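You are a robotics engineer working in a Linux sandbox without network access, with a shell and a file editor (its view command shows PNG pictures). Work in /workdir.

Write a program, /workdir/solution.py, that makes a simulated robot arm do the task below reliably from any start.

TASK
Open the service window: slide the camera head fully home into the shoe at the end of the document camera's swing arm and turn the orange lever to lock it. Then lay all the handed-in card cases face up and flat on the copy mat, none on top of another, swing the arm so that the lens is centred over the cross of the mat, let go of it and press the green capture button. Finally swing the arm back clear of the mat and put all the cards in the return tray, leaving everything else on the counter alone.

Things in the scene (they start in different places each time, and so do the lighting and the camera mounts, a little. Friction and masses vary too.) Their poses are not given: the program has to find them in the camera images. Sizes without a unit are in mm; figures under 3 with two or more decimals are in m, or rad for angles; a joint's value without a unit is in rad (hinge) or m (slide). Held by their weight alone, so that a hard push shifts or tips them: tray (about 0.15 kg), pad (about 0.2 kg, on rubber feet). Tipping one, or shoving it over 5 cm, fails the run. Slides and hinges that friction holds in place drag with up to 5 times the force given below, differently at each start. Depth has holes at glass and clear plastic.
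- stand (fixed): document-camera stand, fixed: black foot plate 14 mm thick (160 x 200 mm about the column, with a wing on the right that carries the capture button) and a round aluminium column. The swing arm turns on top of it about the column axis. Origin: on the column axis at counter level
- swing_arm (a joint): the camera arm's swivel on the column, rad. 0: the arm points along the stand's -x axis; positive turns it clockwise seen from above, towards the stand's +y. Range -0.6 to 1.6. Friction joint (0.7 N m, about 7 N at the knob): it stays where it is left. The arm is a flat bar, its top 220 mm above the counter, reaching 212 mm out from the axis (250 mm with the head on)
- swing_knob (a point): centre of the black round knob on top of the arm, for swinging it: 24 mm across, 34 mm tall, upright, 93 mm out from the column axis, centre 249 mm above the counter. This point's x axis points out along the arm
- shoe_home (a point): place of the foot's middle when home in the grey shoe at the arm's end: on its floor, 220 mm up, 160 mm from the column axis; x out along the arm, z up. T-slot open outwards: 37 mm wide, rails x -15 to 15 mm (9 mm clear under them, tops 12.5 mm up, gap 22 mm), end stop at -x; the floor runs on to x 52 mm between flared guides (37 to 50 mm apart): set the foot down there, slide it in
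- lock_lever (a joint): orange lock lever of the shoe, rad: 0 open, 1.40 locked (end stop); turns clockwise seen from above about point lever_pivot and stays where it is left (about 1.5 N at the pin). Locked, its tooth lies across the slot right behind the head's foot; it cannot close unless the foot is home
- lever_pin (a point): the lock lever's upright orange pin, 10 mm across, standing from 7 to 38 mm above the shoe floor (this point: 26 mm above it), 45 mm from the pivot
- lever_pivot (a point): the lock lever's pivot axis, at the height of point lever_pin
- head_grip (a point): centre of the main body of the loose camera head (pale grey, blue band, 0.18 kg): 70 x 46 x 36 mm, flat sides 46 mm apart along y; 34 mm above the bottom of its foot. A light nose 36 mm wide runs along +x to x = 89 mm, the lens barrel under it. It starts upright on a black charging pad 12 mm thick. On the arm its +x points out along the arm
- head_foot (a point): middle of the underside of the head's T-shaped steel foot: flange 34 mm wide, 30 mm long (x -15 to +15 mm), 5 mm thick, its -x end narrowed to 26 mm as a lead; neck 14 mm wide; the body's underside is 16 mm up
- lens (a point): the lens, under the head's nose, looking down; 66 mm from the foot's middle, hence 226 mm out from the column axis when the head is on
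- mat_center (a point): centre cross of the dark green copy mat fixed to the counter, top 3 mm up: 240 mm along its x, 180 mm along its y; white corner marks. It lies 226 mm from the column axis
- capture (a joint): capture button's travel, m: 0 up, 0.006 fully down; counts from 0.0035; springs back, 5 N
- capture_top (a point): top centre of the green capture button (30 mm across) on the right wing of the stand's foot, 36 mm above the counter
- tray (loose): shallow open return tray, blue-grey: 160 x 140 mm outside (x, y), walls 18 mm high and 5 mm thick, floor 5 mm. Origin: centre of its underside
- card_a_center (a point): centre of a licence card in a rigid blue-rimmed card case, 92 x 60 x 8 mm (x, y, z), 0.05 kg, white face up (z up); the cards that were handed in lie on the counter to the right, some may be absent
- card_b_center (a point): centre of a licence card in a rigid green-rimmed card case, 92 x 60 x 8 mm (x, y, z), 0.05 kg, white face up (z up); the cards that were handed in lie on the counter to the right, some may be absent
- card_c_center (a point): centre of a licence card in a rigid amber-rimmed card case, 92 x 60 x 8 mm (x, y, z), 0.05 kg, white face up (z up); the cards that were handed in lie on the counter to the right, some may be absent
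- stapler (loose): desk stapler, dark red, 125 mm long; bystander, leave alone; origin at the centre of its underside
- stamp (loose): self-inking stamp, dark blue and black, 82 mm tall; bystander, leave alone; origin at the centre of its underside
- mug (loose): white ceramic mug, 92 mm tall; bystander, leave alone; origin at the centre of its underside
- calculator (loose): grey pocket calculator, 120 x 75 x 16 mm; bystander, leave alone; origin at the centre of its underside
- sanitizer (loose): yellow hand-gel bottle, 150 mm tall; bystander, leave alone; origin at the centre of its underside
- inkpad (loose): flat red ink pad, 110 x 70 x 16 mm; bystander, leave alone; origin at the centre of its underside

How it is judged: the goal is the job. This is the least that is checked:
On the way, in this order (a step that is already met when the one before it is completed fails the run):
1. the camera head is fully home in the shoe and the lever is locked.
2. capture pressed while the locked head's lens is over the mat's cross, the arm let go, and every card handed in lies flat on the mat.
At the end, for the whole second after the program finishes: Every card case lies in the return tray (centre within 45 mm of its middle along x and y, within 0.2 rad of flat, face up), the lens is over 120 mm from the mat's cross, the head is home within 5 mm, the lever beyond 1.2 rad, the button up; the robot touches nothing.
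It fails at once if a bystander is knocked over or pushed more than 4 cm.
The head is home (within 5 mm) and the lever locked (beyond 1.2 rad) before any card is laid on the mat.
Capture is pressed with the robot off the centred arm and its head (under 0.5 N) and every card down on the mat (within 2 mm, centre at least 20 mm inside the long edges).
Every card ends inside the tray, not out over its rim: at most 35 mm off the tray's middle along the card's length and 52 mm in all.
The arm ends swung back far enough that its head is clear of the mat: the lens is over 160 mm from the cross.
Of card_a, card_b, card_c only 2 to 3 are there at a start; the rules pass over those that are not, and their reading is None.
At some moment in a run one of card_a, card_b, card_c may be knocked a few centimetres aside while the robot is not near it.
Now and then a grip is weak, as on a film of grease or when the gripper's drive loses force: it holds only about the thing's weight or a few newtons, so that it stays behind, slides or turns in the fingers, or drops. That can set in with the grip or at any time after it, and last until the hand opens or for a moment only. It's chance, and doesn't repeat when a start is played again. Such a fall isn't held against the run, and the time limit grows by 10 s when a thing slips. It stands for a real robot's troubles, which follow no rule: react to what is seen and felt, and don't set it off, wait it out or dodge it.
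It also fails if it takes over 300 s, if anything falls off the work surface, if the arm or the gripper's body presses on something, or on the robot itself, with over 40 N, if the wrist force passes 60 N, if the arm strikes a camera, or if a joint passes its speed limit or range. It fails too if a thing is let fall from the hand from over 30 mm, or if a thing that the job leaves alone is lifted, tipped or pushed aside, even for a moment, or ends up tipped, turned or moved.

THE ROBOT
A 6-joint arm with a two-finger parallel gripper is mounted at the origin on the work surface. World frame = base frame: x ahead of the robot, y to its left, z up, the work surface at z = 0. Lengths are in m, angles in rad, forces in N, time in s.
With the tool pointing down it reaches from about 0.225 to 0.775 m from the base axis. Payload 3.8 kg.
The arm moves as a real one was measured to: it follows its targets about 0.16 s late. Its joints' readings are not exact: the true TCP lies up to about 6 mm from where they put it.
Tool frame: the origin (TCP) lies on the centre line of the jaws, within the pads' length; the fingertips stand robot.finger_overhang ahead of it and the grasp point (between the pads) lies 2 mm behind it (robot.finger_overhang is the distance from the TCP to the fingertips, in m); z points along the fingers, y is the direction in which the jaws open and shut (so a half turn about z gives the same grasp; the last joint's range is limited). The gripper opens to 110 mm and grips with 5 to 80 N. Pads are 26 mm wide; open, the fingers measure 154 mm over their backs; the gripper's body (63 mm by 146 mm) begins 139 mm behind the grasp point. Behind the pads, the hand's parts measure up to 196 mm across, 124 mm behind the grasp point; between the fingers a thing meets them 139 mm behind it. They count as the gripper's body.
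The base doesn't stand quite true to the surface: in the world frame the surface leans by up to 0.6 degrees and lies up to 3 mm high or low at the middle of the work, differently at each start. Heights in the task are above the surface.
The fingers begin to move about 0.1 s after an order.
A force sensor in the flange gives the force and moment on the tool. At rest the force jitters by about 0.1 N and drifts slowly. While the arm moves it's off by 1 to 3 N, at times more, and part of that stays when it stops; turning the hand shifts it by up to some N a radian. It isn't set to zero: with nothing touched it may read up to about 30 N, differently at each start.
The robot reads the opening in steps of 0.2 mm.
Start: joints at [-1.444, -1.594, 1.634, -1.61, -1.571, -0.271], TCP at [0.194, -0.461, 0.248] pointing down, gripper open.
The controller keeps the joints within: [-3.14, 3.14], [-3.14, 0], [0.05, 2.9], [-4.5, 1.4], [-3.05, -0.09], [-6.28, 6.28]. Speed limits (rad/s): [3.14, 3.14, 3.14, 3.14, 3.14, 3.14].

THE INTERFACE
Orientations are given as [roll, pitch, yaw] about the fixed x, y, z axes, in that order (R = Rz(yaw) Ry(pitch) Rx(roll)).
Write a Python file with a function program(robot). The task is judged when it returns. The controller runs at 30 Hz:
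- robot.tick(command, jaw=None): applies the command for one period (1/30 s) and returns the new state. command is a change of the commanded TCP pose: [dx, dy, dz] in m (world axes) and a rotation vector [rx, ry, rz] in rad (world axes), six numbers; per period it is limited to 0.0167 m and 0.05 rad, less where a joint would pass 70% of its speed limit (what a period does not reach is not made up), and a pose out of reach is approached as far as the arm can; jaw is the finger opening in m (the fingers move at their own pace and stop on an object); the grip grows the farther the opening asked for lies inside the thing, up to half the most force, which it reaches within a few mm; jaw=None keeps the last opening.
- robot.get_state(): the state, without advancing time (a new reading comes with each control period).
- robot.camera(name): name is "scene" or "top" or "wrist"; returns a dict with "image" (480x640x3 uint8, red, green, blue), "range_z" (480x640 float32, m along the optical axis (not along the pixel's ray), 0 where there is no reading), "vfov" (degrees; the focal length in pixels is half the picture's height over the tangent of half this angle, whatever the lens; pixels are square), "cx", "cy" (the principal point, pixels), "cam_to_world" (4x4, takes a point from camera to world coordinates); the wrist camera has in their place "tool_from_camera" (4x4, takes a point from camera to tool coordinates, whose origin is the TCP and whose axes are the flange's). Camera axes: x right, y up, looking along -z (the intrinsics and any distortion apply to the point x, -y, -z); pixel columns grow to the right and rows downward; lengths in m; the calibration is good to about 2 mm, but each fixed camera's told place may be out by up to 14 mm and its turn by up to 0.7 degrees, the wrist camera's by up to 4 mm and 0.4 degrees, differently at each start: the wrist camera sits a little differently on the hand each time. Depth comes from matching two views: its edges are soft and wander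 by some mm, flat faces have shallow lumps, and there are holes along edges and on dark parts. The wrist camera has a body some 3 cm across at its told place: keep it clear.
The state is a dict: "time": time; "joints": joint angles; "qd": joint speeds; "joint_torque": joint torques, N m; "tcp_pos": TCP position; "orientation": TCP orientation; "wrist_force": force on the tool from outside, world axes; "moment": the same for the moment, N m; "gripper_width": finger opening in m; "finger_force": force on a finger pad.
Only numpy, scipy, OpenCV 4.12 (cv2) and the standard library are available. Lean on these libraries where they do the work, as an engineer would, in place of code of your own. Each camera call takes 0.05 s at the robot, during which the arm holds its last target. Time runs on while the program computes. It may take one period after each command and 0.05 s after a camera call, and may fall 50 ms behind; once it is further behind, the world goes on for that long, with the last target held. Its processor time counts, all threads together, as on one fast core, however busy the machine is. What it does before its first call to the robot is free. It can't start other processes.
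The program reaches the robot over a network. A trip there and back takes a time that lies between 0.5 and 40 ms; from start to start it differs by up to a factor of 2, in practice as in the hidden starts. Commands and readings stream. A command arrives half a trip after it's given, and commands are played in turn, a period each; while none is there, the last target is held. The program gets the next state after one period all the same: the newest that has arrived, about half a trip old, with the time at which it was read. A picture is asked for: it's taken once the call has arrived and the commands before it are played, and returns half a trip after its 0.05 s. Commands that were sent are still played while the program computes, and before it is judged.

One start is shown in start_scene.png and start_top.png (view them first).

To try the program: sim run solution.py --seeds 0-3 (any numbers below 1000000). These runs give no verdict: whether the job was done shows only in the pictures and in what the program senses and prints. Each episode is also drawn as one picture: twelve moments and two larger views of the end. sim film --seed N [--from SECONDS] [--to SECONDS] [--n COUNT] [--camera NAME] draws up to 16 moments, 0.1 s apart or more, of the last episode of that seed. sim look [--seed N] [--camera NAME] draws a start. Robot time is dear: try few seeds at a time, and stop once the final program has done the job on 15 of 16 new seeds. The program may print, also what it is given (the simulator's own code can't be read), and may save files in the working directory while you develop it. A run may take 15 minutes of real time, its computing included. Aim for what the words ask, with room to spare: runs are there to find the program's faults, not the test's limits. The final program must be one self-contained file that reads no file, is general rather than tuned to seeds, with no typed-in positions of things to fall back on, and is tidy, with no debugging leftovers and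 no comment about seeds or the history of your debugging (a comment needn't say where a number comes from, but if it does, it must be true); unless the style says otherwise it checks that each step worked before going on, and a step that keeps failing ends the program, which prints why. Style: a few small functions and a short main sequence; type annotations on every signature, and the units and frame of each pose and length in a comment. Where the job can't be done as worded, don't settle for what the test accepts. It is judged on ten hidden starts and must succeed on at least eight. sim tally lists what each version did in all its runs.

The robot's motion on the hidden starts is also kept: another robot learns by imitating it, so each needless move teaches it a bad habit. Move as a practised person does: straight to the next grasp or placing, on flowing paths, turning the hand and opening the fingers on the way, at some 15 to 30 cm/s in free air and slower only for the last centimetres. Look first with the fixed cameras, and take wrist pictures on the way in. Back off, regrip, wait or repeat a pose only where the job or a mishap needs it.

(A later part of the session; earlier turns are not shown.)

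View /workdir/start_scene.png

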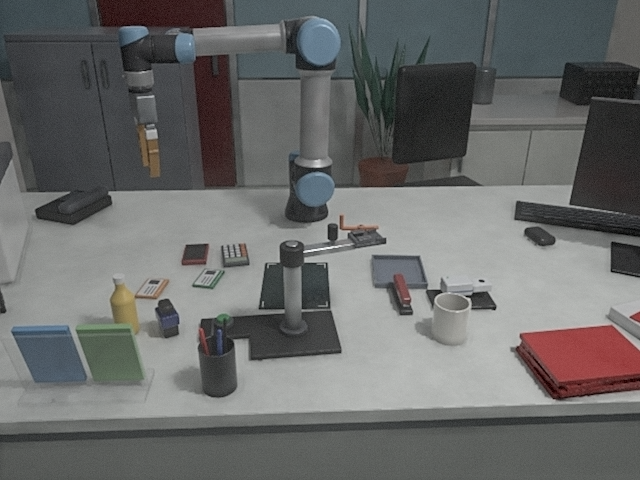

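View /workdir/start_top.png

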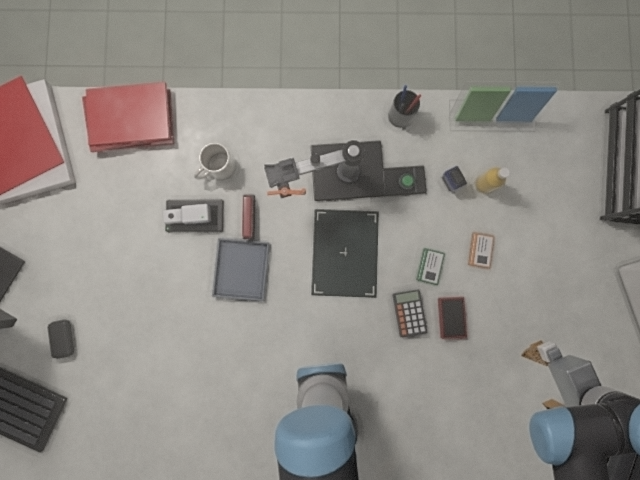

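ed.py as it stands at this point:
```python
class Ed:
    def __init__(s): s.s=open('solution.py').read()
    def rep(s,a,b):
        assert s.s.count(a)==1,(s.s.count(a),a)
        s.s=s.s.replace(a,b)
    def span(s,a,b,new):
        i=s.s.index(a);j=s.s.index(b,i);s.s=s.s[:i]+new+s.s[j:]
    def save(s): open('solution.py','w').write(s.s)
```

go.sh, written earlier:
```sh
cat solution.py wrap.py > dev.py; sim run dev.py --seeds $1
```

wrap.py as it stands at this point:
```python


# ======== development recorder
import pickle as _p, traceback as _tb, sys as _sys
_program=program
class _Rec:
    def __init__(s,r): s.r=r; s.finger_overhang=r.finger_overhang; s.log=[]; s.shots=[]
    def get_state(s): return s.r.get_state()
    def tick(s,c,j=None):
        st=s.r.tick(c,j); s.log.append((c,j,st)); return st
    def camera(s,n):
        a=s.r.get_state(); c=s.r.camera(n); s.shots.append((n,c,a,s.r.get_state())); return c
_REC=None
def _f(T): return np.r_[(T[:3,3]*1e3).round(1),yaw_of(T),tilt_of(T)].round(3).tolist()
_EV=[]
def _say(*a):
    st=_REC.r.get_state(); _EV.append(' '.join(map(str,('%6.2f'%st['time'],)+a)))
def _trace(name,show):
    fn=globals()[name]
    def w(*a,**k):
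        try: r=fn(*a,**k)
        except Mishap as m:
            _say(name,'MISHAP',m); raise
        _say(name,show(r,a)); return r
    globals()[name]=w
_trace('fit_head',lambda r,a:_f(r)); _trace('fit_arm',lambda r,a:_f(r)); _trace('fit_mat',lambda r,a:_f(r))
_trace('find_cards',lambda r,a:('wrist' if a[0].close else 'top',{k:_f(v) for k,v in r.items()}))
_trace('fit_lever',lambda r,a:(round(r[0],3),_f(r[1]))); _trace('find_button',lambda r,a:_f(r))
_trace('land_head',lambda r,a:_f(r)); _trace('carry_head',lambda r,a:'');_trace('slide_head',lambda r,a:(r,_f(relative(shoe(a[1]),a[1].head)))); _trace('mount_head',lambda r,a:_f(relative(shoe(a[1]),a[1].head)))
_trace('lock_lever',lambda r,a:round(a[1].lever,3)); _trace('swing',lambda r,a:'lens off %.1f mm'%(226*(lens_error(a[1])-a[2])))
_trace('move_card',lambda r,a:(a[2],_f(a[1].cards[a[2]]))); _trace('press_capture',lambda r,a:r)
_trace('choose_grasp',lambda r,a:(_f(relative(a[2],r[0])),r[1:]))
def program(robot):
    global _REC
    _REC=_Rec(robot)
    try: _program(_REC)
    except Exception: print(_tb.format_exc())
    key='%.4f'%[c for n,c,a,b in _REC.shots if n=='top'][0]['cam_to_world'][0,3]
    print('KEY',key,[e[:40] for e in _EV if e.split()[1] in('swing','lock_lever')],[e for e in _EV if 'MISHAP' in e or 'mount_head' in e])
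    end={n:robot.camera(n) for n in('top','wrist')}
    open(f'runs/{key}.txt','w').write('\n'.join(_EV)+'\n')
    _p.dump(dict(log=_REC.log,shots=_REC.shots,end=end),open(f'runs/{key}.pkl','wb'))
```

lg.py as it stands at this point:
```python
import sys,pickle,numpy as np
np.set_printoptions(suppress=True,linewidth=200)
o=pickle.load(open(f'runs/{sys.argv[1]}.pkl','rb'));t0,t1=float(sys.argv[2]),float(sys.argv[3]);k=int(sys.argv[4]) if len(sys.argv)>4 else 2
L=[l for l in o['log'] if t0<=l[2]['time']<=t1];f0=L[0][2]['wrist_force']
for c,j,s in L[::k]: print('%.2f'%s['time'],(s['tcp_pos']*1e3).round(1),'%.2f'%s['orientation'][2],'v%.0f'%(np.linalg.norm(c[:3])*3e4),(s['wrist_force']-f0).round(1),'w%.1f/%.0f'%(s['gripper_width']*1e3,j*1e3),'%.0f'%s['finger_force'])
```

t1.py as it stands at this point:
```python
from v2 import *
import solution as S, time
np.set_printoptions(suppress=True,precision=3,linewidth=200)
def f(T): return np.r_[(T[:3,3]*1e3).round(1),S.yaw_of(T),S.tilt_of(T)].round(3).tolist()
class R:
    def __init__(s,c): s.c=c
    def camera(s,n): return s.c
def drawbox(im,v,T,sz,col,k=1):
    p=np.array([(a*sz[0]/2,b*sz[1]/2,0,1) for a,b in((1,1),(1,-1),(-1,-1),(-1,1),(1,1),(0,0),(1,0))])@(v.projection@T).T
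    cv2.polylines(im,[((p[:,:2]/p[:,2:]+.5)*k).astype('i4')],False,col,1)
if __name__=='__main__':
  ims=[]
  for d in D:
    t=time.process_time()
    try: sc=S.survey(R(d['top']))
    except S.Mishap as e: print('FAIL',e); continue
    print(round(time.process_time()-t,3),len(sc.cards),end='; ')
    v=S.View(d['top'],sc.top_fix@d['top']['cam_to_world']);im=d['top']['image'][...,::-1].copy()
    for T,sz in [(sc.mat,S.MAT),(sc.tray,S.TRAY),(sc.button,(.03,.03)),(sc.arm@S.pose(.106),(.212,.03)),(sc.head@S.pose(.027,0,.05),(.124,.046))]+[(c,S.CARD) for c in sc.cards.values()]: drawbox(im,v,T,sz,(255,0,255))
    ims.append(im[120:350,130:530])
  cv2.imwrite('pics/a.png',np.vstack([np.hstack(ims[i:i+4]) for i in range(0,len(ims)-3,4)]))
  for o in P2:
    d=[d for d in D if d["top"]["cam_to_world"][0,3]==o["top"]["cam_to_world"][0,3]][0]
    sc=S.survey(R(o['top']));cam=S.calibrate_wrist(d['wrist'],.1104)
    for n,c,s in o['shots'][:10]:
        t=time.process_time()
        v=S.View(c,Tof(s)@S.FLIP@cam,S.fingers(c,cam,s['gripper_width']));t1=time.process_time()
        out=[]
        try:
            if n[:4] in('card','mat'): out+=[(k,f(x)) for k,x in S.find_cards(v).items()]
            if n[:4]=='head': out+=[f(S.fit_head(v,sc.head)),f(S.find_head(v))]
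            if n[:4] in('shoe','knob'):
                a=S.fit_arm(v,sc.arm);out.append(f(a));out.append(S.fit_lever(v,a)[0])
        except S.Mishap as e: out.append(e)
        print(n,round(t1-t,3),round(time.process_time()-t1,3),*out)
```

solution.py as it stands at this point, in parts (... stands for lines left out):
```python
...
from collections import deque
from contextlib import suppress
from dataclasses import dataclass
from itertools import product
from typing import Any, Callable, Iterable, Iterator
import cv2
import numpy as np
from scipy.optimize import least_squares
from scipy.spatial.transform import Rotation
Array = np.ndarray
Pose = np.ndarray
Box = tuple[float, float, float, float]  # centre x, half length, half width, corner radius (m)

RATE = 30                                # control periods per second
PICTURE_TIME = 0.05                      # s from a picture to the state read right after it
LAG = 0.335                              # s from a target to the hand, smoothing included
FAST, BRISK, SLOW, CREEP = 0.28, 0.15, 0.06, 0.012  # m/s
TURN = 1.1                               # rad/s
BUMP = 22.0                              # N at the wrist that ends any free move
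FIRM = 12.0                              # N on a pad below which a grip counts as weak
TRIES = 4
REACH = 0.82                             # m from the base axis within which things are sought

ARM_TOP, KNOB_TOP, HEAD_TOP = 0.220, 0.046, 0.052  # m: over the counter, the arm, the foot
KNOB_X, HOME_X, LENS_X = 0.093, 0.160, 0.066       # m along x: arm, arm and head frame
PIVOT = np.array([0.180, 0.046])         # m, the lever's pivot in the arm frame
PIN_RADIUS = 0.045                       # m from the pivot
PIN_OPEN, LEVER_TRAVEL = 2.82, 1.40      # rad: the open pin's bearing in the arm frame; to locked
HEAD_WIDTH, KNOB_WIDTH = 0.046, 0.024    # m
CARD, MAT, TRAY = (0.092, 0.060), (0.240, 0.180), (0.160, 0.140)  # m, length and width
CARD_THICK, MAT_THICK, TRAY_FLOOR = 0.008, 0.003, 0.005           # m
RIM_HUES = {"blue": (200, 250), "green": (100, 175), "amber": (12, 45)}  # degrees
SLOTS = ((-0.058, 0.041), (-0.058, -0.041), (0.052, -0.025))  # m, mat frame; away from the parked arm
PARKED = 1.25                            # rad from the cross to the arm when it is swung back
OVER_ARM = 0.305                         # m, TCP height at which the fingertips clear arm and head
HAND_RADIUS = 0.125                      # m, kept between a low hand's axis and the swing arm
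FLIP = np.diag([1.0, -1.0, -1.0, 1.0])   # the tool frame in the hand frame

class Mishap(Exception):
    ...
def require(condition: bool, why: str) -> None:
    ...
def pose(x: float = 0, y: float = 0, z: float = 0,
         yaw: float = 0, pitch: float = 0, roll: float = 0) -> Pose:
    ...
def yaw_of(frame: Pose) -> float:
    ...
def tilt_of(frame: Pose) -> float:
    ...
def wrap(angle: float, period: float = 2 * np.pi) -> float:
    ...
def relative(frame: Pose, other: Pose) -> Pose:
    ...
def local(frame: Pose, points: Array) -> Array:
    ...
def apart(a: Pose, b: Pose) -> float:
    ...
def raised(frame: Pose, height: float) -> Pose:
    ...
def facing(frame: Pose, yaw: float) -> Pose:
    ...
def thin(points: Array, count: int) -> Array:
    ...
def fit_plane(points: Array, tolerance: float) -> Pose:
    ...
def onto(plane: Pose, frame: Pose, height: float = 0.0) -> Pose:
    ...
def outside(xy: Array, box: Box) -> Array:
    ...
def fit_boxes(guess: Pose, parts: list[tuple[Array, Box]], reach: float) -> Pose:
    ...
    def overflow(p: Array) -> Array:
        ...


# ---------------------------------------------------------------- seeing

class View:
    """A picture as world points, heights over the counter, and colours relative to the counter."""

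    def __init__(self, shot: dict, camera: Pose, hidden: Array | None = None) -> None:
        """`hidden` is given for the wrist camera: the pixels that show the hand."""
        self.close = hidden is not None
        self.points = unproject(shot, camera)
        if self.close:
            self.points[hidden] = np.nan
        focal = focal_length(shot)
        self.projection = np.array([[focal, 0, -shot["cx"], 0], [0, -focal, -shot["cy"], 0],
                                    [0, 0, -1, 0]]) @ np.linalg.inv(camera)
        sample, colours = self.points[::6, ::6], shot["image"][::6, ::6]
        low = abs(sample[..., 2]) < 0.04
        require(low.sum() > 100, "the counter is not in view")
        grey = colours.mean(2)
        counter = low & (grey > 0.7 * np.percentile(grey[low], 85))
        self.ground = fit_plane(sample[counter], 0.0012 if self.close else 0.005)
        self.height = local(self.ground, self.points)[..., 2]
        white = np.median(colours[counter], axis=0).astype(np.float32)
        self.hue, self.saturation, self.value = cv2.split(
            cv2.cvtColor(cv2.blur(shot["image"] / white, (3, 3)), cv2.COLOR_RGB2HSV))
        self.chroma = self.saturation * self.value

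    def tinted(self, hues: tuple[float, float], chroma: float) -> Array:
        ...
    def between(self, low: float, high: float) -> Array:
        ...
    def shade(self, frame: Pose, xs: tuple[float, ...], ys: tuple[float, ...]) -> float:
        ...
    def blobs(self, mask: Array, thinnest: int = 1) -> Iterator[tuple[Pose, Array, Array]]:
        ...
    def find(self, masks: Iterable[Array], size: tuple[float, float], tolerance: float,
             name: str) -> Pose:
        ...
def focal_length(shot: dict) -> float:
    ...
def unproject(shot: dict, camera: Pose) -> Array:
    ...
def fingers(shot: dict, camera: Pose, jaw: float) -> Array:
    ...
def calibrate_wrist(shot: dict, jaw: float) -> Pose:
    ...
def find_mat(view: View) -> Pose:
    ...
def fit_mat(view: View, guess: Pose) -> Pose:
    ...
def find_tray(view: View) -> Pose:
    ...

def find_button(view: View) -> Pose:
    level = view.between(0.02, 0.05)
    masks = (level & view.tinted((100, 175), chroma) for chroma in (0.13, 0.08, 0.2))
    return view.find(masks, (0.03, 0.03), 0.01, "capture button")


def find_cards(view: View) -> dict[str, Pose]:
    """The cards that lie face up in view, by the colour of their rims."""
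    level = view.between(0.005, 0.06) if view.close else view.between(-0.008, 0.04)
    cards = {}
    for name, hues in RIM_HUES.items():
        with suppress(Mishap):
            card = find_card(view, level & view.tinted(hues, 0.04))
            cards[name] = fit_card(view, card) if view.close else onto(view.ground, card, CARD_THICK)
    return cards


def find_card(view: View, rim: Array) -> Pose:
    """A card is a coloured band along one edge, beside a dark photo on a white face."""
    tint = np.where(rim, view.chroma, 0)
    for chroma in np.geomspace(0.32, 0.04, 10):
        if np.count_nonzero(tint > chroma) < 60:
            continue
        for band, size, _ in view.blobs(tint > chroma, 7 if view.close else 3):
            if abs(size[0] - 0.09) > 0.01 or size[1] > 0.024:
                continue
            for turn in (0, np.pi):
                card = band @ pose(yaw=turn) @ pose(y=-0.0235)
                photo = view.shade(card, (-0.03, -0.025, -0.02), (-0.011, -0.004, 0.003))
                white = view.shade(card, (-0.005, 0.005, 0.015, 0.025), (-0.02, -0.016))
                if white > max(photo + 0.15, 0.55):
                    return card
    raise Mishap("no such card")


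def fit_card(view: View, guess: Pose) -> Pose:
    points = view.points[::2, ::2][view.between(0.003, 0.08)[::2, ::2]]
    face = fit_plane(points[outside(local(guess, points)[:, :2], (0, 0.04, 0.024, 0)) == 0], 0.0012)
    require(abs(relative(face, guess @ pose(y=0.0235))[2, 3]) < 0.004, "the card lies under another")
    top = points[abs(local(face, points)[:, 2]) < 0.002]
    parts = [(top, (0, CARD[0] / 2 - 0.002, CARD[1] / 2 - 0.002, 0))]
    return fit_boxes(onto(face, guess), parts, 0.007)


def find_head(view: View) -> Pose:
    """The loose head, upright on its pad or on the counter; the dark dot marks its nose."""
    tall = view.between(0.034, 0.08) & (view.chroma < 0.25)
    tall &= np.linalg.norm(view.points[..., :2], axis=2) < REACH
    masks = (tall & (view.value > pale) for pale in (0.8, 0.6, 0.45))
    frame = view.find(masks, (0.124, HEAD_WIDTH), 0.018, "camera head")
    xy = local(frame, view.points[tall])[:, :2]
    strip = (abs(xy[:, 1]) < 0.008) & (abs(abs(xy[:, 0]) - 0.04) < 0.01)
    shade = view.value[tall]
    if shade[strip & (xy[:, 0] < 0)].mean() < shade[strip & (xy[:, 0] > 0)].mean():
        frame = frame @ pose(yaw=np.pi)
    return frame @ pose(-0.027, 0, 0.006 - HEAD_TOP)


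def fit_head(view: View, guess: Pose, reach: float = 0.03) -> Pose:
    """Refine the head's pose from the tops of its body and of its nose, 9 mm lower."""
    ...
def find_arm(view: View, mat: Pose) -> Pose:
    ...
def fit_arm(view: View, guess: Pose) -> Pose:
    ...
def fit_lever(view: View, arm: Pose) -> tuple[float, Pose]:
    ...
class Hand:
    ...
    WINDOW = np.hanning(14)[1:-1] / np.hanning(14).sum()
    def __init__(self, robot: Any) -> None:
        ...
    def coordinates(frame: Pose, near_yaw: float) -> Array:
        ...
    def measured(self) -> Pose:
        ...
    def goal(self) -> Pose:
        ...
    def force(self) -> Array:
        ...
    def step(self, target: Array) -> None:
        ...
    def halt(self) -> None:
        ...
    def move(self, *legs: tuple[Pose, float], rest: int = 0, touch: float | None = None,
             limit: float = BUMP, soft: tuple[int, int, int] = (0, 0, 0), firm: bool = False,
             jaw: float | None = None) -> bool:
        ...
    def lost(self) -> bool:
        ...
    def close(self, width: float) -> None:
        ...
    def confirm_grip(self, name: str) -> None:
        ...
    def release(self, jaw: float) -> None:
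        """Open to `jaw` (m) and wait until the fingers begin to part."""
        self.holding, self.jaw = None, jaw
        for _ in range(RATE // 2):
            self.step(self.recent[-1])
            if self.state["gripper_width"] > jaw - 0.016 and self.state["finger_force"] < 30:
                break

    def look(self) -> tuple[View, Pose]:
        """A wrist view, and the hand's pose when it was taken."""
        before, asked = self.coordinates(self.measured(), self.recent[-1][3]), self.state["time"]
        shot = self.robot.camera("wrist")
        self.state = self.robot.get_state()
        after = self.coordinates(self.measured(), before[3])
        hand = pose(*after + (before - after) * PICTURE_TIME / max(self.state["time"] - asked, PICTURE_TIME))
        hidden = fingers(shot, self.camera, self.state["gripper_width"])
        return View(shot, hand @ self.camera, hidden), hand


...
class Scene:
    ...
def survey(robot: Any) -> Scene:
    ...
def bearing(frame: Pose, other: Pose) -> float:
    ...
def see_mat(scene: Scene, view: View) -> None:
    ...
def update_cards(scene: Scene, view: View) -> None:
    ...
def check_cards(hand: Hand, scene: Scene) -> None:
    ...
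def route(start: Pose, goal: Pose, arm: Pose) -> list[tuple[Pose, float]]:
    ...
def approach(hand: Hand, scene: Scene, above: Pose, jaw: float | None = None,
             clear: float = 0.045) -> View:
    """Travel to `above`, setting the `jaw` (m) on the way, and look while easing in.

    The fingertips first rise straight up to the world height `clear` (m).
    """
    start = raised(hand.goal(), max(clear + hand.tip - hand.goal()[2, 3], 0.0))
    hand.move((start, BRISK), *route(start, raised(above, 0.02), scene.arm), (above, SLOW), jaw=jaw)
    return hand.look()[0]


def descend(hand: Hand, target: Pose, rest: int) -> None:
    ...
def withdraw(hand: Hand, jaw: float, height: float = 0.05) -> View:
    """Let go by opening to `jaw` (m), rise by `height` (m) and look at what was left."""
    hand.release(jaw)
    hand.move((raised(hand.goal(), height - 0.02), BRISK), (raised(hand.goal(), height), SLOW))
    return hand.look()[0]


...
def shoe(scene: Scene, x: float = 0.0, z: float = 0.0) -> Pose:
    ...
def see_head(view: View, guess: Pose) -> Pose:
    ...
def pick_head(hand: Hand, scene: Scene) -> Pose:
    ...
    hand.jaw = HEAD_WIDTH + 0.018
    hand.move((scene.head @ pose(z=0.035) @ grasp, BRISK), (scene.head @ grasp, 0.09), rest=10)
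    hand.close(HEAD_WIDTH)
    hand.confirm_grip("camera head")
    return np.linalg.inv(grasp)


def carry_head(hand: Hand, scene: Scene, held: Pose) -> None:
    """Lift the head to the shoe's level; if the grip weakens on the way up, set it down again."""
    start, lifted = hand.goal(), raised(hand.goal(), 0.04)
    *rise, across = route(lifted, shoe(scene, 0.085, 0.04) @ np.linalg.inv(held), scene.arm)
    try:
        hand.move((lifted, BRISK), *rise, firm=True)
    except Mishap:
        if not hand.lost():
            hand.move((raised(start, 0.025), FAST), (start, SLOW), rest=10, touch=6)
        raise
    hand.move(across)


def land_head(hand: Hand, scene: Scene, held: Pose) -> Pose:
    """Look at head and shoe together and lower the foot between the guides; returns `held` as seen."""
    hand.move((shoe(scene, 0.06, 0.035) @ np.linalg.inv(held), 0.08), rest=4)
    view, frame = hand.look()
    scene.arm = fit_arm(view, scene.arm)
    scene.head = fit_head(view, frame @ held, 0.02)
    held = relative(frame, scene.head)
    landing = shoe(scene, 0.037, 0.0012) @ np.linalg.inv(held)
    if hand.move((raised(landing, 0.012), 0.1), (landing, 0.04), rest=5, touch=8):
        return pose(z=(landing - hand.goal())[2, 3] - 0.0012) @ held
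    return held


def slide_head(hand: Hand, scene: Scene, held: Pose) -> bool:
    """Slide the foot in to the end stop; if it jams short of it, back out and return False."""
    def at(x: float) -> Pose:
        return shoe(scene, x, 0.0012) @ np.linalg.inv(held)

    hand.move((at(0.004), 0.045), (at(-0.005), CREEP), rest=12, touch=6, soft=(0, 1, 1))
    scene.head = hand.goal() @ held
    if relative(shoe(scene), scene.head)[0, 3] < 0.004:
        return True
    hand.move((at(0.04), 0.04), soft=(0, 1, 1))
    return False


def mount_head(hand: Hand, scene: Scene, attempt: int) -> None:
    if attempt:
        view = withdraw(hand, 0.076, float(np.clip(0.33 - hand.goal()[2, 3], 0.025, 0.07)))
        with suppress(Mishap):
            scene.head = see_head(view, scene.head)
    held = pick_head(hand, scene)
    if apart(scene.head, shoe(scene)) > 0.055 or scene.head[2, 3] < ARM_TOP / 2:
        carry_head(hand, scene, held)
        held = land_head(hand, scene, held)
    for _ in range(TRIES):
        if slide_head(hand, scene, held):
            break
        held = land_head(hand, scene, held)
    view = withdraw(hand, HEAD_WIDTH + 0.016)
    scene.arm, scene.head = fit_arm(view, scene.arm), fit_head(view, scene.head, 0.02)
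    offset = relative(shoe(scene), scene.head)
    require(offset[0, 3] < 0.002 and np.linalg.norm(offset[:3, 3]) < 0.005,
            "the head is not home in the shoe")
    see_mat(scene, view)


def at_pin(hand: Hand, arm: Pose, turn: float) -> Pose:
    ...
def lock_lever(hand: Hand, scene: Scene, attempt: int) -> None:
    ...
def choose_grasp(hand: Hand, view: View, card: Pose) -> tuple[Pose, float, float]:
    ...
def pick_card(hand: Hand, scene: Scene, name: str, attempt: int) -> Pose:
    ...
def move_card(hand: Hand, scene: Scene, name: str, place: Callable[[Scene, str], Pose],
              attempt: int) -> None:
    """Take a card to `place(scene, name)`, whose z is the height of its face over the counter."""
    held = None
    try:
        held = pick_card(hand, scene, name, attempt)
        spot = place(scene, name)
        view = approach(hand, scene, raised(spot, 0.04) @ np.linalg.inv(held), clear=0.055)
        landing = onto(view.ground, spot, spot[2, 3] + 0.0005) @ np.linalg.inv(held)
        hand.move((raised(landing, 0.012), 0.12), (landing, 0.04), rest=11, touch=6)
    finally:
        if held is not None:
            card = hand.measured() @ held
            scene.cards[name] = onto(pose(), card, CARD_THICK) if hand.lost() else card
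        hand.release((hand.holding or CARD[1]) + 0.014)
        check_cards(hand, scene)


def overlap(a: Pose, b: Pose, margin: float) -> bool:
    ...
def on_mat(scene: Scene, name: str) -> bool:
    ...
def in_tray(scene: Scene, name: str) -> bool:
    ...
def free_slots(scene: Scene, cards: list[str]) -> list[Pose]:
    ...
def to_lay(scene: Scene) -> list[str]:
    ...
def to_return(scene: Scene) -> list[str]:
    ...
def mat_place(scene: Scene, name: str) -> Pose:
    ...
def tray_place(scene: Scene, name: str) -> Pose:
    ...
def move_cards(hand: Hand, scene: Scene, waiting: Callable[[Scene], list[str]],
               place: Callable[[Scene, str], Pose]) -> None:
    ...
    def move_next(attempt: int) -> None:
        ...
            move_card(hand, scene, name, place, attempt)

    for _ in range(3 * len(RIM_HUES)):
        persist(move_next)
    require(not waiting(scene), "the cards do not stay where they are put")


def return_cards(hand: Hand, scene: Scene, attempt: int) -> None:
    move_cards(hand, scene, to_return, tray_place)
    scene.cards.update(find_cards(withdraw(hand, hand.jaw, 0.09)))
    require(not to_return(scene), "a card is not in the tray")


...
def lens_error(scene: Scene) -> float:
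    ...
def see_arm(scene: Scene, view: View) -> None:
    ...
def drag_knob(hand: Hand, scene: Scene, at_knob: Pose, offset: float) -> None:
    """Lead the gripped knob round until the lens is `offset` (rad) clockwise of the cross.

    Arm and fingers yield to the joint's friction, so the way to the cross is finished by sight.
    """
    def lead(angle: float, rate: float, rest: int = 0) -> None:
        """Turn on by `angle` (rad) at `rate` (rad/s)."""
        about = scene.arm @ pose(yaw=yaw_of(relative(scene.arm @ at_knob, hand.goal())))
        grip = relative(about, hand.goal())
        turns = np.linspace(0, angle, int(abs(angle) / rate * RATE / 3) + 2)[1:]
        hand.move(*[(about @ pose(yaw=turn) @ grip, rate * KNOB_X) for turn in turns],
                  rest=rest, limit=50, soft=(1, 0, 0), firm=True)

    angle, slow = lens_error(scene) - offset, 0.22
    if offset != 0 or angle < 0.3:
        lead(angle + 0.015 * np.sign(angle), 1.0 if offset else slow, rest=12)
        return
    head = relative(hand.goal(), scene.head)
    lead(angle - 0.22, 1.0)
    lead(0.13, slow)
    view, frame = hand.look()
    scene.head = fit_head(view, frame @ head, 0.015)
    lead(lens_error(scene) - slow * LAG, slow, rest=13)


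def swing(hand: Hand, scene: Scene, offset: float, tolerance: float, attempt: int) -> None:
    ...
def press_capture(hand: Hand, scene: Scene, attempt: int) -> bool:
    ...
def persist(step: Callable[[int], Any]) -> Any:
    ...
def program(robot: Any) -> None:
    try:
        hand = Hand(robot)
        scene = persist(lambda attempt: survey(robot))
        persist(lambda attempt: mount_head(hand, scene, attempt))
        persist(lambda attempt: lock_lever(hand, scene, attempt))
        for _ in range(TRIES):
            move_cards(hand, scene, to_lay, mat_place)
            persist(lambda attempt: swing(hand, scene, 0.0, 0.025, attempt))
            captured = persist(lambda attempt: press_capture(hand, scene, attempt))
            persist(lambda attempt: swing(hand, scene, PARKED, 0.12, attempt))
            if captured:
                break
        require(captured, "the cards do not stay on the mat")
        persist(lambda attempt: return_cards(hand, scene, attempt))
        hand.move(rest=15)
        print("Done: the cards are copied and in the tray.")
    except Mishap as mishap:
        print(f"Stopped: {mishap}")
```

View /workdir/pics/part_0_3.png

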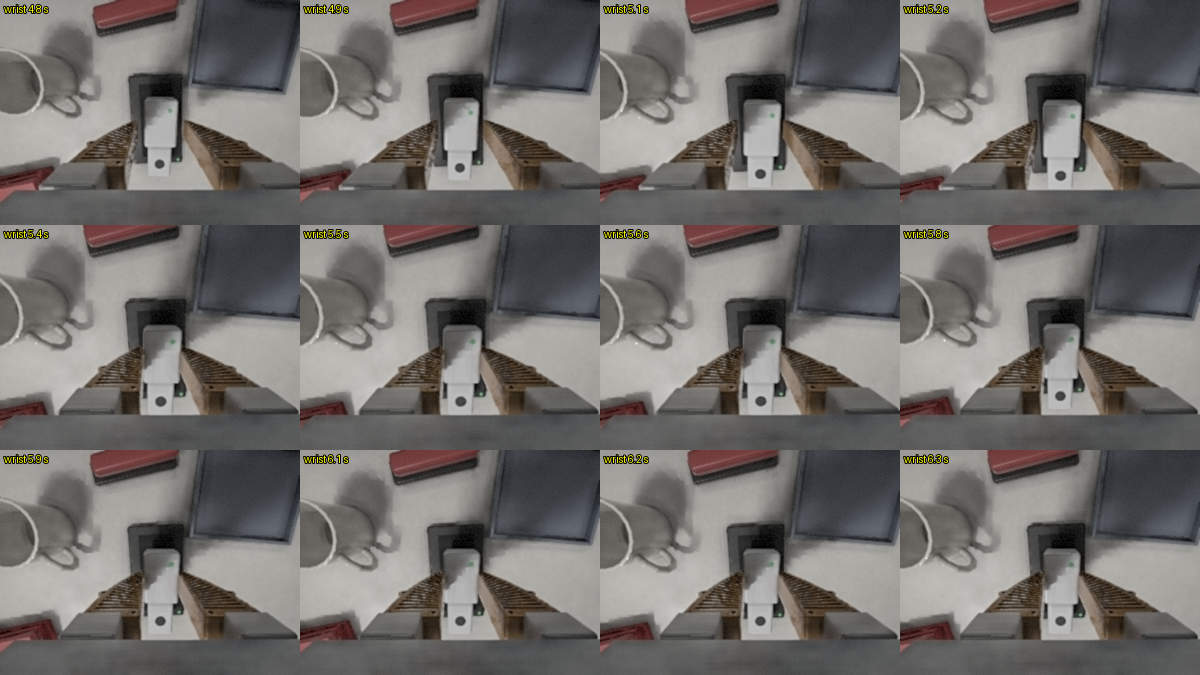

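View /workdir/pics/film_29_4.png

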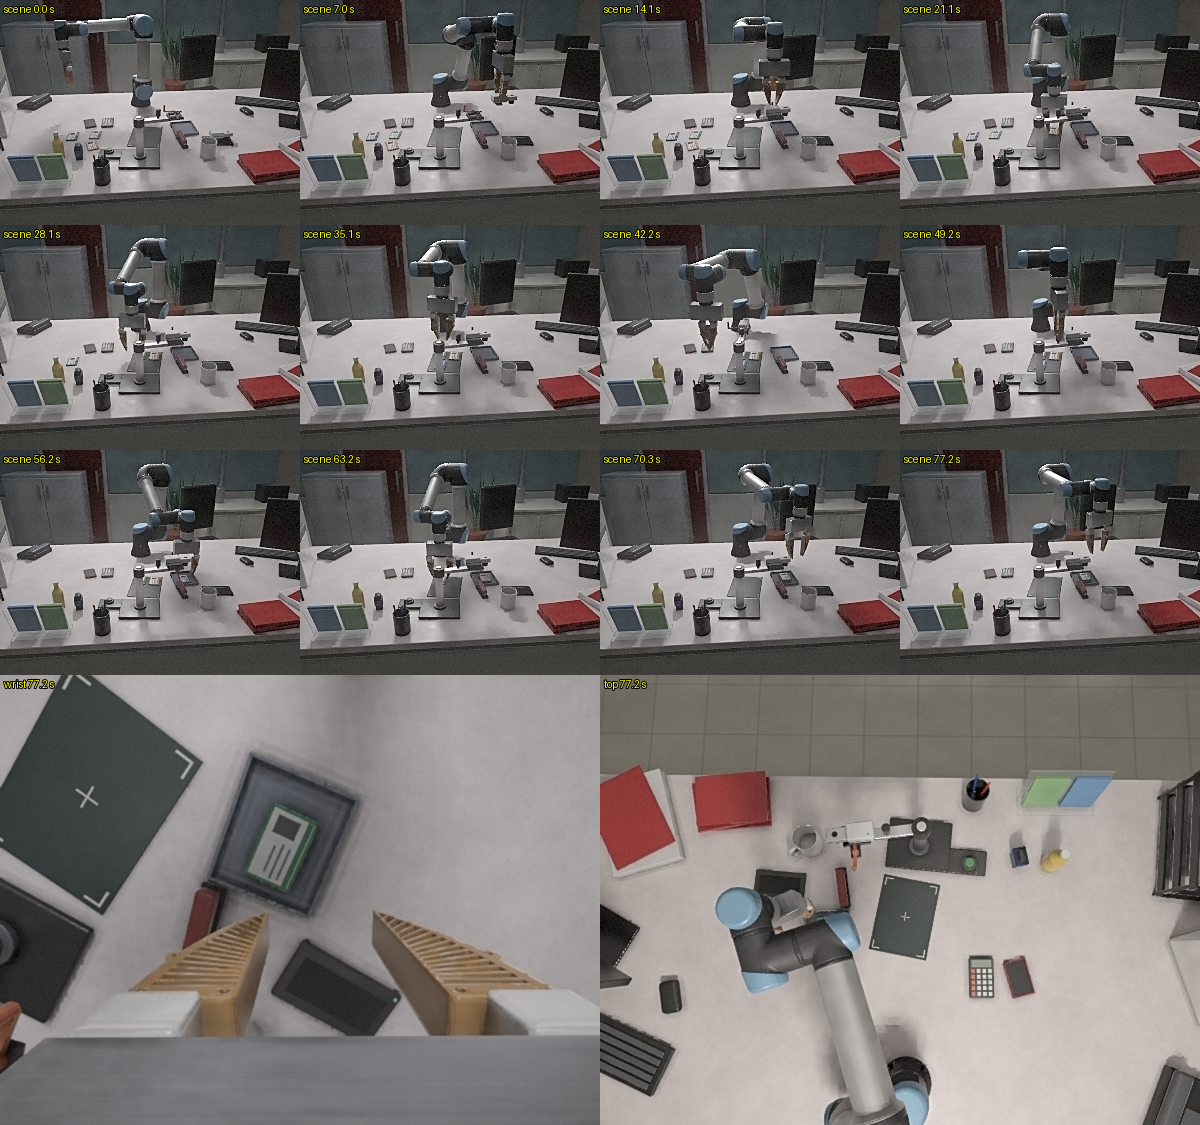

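```bash
cd /workdir; rm runs/*; python3 - <<'E'
from ed import *
e=Ed()
e.span('    def shade','    def blobs','''    def pixels(self, frame: Pose, xs: Iterable[float], ys: Iterable[float]) -> tuple[Array, Array]:
        """The rows and columns at which a grid of spots (m) in the plane of `frame` appears."""
        spots = np.array([(x, y, 0, 1) for x, y in product(xs, ys)]) @ (self.projection @ frame).T
        u, v = np.rint(spots[:, :2] / spots[:, 2:]).astype(int).T
        rows, columns = self.value.shape
        return v.clip(0, rows - 1), u.clip(0, columns - 1)

''')
e.span('def find_cards','def find_head','''def find_cards(view: View) -> dict[str, Pose]:
    """The cards that lie face up in view, by the colour of their rims."""
    level = view.between(0.005, 0.05) if view.close else view.between(-0.008, 0.04)
    cards = {}
    for name, hues in RIM_HUES.items():
        for card in card_candidates(view, level & view.tinted(hues, 0.04)):
            with suppress(Mishap):
                fitted = fit_card(view, card) if view.close else card
                if shows_face(view, fitted) and abs(fitted[2, 3] - card[2, 3]) < 0.004 + 0.03 * tilt_of(fitted):
                    cards[name] = fitted if view.close else onto(view.ground, card, CARD_THICK)
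                    break
    return cards


def card_candidates(view: View, rim: Array) -> Iterator[Pose]:
    """Card poses beside each patch of `rim` pixels that has the size of a card's coloured band."""
    for darkest in (0.0,) if view.close else (0.0, 0.52):  # the second leaves the green mat out
        tint = np.where(rim & (view.value > darkest), view.chroma, 0)
        for chroma in np.geomspace(0.32, 0.04, 10):
            if np.count_nonzero(tint > chroma) < 60:
                continue
            for band, size, _ in view.blobs(tint > chroma, 7 if view.close else 3):
                if abs(size[0] - 0.09) < 0.01 and size[1] < 0.024:
                    sides = (band @ pose(yaw=turn) @ pose(y=-BAND_Y) for turn in (0, np.pi))
                    yield from (card for card in sides if shows_face(view, card))


def shows_face(view: View, card: Pose) -> bool:
    """Whether a card's coloured band, dark photo and blank white strip are where `card` puts them."""
    band = view.pixels(card, (-0.03, -0.01, 0.01, 0.03), (BAND_Y - 0.001,))
    photo = view.pixels(card, (-0.029, -0.025, -0.021), (-0.01, -0.004, 0.002))
    blank = view.pixels(card, (-0.005, 0.005, 0.015, 0.025), (-0.02, -0.016))
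    return bool(view.value[blank].mean() > max(view.value[photo].mean() + 0.15, 0.55)
                and view.saturation[blank].mean() < 0.5 * view.saturation[band].mean())


def fit_card(view: View, guess: Pose) -> Pose:
    """Refine a card's pose from the depth of its face, which has to be flat and uncovered."""
    points = view.points[::2, ::2][abs(view.points[::2, ::2, 2] - guess[2, 3]) < 0.03]
    face = fit_plane(points[outside(local(guess, points)[:, :2], (0, 0.04, 0.024, 0)) == 0], 0.0012)
    top = points[abs(local(face, points)[:, 2]) < 0.002]
    parts = [(top, (0, CARD[0] / 2 - 0.002, CARD[1] / 2 - 0.002, 0))]
    card = fit_boxes(onto(face, guess), parts, 0.007)
    spots = view.points[view.pixels(card, np.linspace(-0.04, 0.04, 9), np.linspace(-0.024, 0.024, 5))]
    require((abs(local(card, spots)[:, 2]) < 0.0025).mean() > 0.7, "the card is covered")
    return card


''')
e.rep("RIM_HUES =","BAND_Y = 0.0235                          # m, the middle of a card's coloured band in the card frame\nRIM_HUES =")
e.span('    def halt','    def move','''    def stop(self) -> None:
        """Drop the targets still in the window."""
        self.recent.extend([self.coordinates(self.sent, self.recent[-1][3])] * len(self.WINDOW))

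    def halt(self) -> None:
        """Stop, and also take back the commands that the lagging arm has yet to follow."""
        self.stop()
        for share in np.linspace(self.recent[-1][:3], self.state["tcp_pos"], int(
                np.linalg.norm(self.recent[-1][:3] - self.state["tcp_pos"]) / 0.008) + 2)[1:]:
            self.recent.extend([np.r_[share, self.recent[-1][3:]]] * len(self.WINDOW))
            self.step(self.recent[-1])

''')
e.rep('''    start, lifted = hand.goal(), raised(hand.goal(), 0.04)
''','''    lifted = raised(hand.goal(), 0.04)
''')
e.rep('''        if not hand.lost():
            hand.move((raised(start, 0.025), FAST), (start, SLOW), rest=10, touch=6)
        raise
''','''        hand.stop()
        hand.move(rest=5) if not hand.lost() else None
        if not hand.lost():
            put_back(hand, scene, held)
        raise
''')
e.rep('''        hand.move(rest=5) if not hand.lost() else None
''','')
e.rep('def carry_head','''def put_back(hand: Hand, scene: Scene, held: Pose) -> None:
    """Set the head down where it was picked up, allowing for how it has slid in the fingers."""
    hand.move(rest=4)
    view, frame = hand.look()
    held = relative(frame, fit_head(view, frame @ pose(z=-0.008) @ held))
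    down = scene.head @ np.linalg.inv(held)
    if hand.goal()[2, 3] > down[2, 3] + 0.03:
        hand.move((raised(down, 0.025), FAST), rest=6)
    hand.move((down, GENTLE), rest=10, touch=5)


def carry_head''')
e.rep("FAST, BRISK, SLOW, CREEP = 0.28, 0.15, 0.06, 0.012  # m/s","FAST, BRISK, SLOW = 0.28, 0.15, 0.06     # m/s in free air\nGENTLE, CREEP = 0.024, 0.012             # m/s where a touch may come, and where it will")
e.rep("(landing, 0.04), rest=5, touch=8","(landing, GENTLE), rest=5, touch=6")
e.rep("(raised(landing, 0.012), 0.1)","(raised(landing, 0.012), 0.08)")
e.rep('[0, 3] < 0.004:','[0, 3] < 0.002:');e.rep('offset[0, 3] < 0.002','offset[0, 3] < 0.001')
e.rep('''        landing = onto(view.ground, spot, spot[2, 3] + 0.0005) @ np.linalg.inv(held)
        hand.move((raised(landing, 0.012), 0.12), (landing, 0.04), rest=11, touch=6)
''','''        doubt = 0.04  # m above the landing from which to feel for it
        with suppress(Mishap):
            seen = relative(hand.seen_from, fit_card(view, hand.seen_from @ held))
            held[:3, 3], doubt = seen[:3, 3], 0.009 + CARD[0] / 2 * tilt_of(seen)
        landing = onto(view.ground, spot, spot[2, 3] + 0.0003) @ np.linalg.inv(held)
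        hand.move((raised(landing, doubt), 0.11), (landing, GENTLE), rest=11, touch=5)
''')
# the look pose travels with the view
e.s=e.s.replace('hand.seen_from','view.hand')
e.rep('''    def __init__(self, shot: dict, camera: Pose, hidden: Array | None = None) -> None:
        """`hidden` is given for the wrist camera: the pixels that show the hand."""
        self.close = hidden is not None
''','''    def __init__(self, shot: dict, camera: Pose, hand: Pose | None = None,
                 hidden: Array | None = None) -> None:
        """For the wrist camera, `hand` is the hand's pose and `hidden` the pixels that show it."""
        self.hand, self.close = hand, hand is not None
''')
e.rep('''    def look(self) -> tuple[View, Pose]:
        """A wrist view, and the hand's pose when it was taken."""''','''    def look(self) -> View:
        """A wrist view; the hand need not be at rest."""''')
e.rep('View(shot, hand @ self.camera, hidden), hand','View(shot, hand @ self.camera, hand, hidden)')
e.s=e.s.replace('hand.look()[0]','hand.look()').replace('view, frame = hand.look()','view = hand.look()')
e.rep('relative(frame, fit_head(view, frame @','relative(view.hand, fit_head(view, view.hand @')
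e.rep('fit_head(view, frame @ held, 0.02)','fit_head(view, view.hand @ held, 0.02)');e.rep('relative(frame, scene.head)','relative(view.hand, scene.head)')
e.rep('frame @ head, 0.015','view.hand @ head, 0.015')
e.span('def return_cards','# -----','''def return_cards(hand: Hand, scene: Scene) -> None:
    """Stack the cards in the tray and check them while the hand rises."""
    for _ in range(TRIES):
        move_cards(hand, scene, to_return, tray_place)
        scene.cards.update(find_cards(withdraw(hand, hand.jaw, 0.09)))
        if not to_return(scene):
            return
    raise Mishap("the cards do not stay in the tray")


''')
e.rep('persist(lambda attempt: return_cards(hand, scene, attempt))','return_cards(hand, scene)')
e.rep('''        self.holding, self.jaw = None, jaw
        for _ in range(RATE // 2):
            self.step(self.recent[-1])
            if self.state["gripper_width"] > jaw - 0.016 and self.state["finger_force"] < 30:
                break
''','''        self.holding, self.jaw = None, jaw
        for _ in range(RATE // 2):
            if self.state["gripper_width"] > jaw - 0.022 and self.state["finger_force"] < 30:
                break
            self.step(self.recent[-1])
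''')
e.rep('''        self.holding, self.jaw = None, jaw
        for _''','''        self.holding, self.jaw = None, jaw
        self.step(self.recent[-1])
        for _''')
e.save()
w=open('wrap.py').read()
w=w[:w.index('def program(robot)')]+'''def program(robot):
    global _REC
    _REC=_Rec(robot)
    try: _program(_REC)
    except Exception: print(_tb.format_exc())
    finally:
        key='%.4f'%[c for n,c,a,b in _REC.shots if n=='top'][0]['cam_to_world'][0,3]
        print('KEY',key,[e.split(None,2)[2][:40] for e in _EV if e.split()[1] in('mount_head','swing','lock_lever')],[e[:70] for e in _EV if 'MISHAP' in e][:6])
        open(f'runs/{key}.txt','w').write('\\n'.join(_EV)+'\\n')
        _p.dump(_REC.log,open(f'runs/{key}.log','wb'))
        for i in range(0,len(_REC.shots),25): _p.dump(_REC.shots[i:i+25],open(f'runs/{key}.{i//25}.shots','wb'))
'''
open('wrap.py','w').write(w)
open('rd.py','w').write('''import pickle,glob
def load(k): return dict(log=pickle.load(open(f'runs/{k}.log','rb')),shots=[s for f in sorted(glob.glob(f'runs/{k}.*.shots')) for s in pickle.load(open(f,'rb'))])
''')
E
sed -i "s/o=pickle.load(open(f'runs\/{sys.argv\[1\]}.pkl','rb'))/import rd;o=rd.load(sys.argv[1])/" sh.py lg.py
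sed -i 's/S.View(c,Tof(s)@S.FLIP@cam,S.fingers/S.View(c,Tof(s)@S.FLIP@cam,Tof(s)@S.FLIP,S.fingers/' t1.py; python3 t1.py | grep -v "^shoe\|^head\|^knob"; df -h /workdir | tail -1; sh go.sh 2-4
```

```text
0.102 3; 0.108 2; 0.106 2; 0.101 2; 0.082 3; 0.101 2; 0.095 2; 0.081 3; 0.106 2; 0.095 2; 0.109 2; 0.072 3; 0.098 2; 0.099 2; 0.076 3; 0.107 2; 0.078 3; 0.097 3; 0.104 2; 0.098 2; card15 0.016 0.029 ('green', [592.1, -294.8, 10.9, 0.297, 0.011]) ('amber', [458.1, -287.6, 10.4, 0.327, 0.011])
card06 0.015 0.032 ('amber', [457.5, -288.6, 10.6, 0.337, 0.015])
mat 0.015 0.036
tray 0.015 0.0
card15 0.016 0.041 ('blue', [442.6, -286.9, 11.5, 0.325, 0.012]) ('green', [521.8, -412.7, 11.4, -0.23, 0.006]) ('amber', [585.2, -284.9, 10.9, 0.093, 0.011])
card06 0.018 0.048 ('blue', [442.7, -286.7, 11.3, 0.325, 0.009]) ('green', [521.7, -412.9, 11.1, -0.234, 0.011])
mat 0.016 0.036 ('blue', [441.8, -279.7, 10.6, 0.311, 0.02])
tray 0.018 0.0
/dev/vda        252G  2.5G   79G   3% /
seed 2: ran (69.43 s, 1.12 s of it while the program computed)
  peaks (forces smoothed over 0.04 s; joint_speed as a share of its limit): {'wrist_N': 25.09, 'joint_speed': 0.41}
  printed:
    Trying again: the thing slipped out of the fingers
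    Trying again: the hand ran into something
    Trying again: the amber card does not lie face up where it was expected
    Trying again: the amber card does not lie face up where it was expected
    Stopped: the amber card does not lie face up where it was expected
    KEY 0.4111 ['[-1.7, -0.3, -0.0, 0.007, 0.004]', '1.4', 'lens off 0.6 mm', 'lens off -0.9 mm'] [' 59.43 move_card MISHAP the thing slipped out of the fingers', ' 65.37 move_card MISHAP the hand ran into something', ' 66.36 move_card MISHAP the amber card does not lie face up where it w', ' 67.22 move_card MISHAP the amber card does not lie face up where it w', ' 67.99 move_card MISHAP the amber card does not lie face up where it w']
seed 3: ran (100.02 s, 1.77 s of it while the program computed)
  peaks (forces smoothed over 0.04 s; joint_speed as a share of its limit): {'wrist_N': 22.46, 'joint_speed': 0.41}
  printed:
    Trying again: the blue card does not lie face up where it was expected
    Done: the cards are copied and in the tray.
    KEY 0.4124 ['[-1.5, 0.1, 0.2, -0.009, 0.005]', '1.38', 'lens off 0.4 mm', 'lens off 0.7 mm', 'lens off 0.4 mm', 'lens off 1.2 mm'] [' 79.06 move_card MISHAP the blue card does not lie face up where it wa']
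seed 4: ran (70.89 s, 1.47 s of it while the program computed)
  peaks (forces smoothed over 0.04 s; joint_speed as a share of its limit): {'wrist_N': 17.03, 'joint_speed': 0.38}
  printed:
    Done: the cards are copied and in the tray.
    KEY 0.4054 ['[-2.1, 1.6, -0.2, 0.021, 0.005]', '1.4', 'lens off 0.8 mm', 'lens off -1.1 mm'] []
seed 2 drawn, picture: /workdir/pics/film_32_2.png
seed 3 drawn, picture: /workdir/pics/film_32_3.png
seed 4 drawn, picture: /workdir/pics/film_32_4.png
3 run
```

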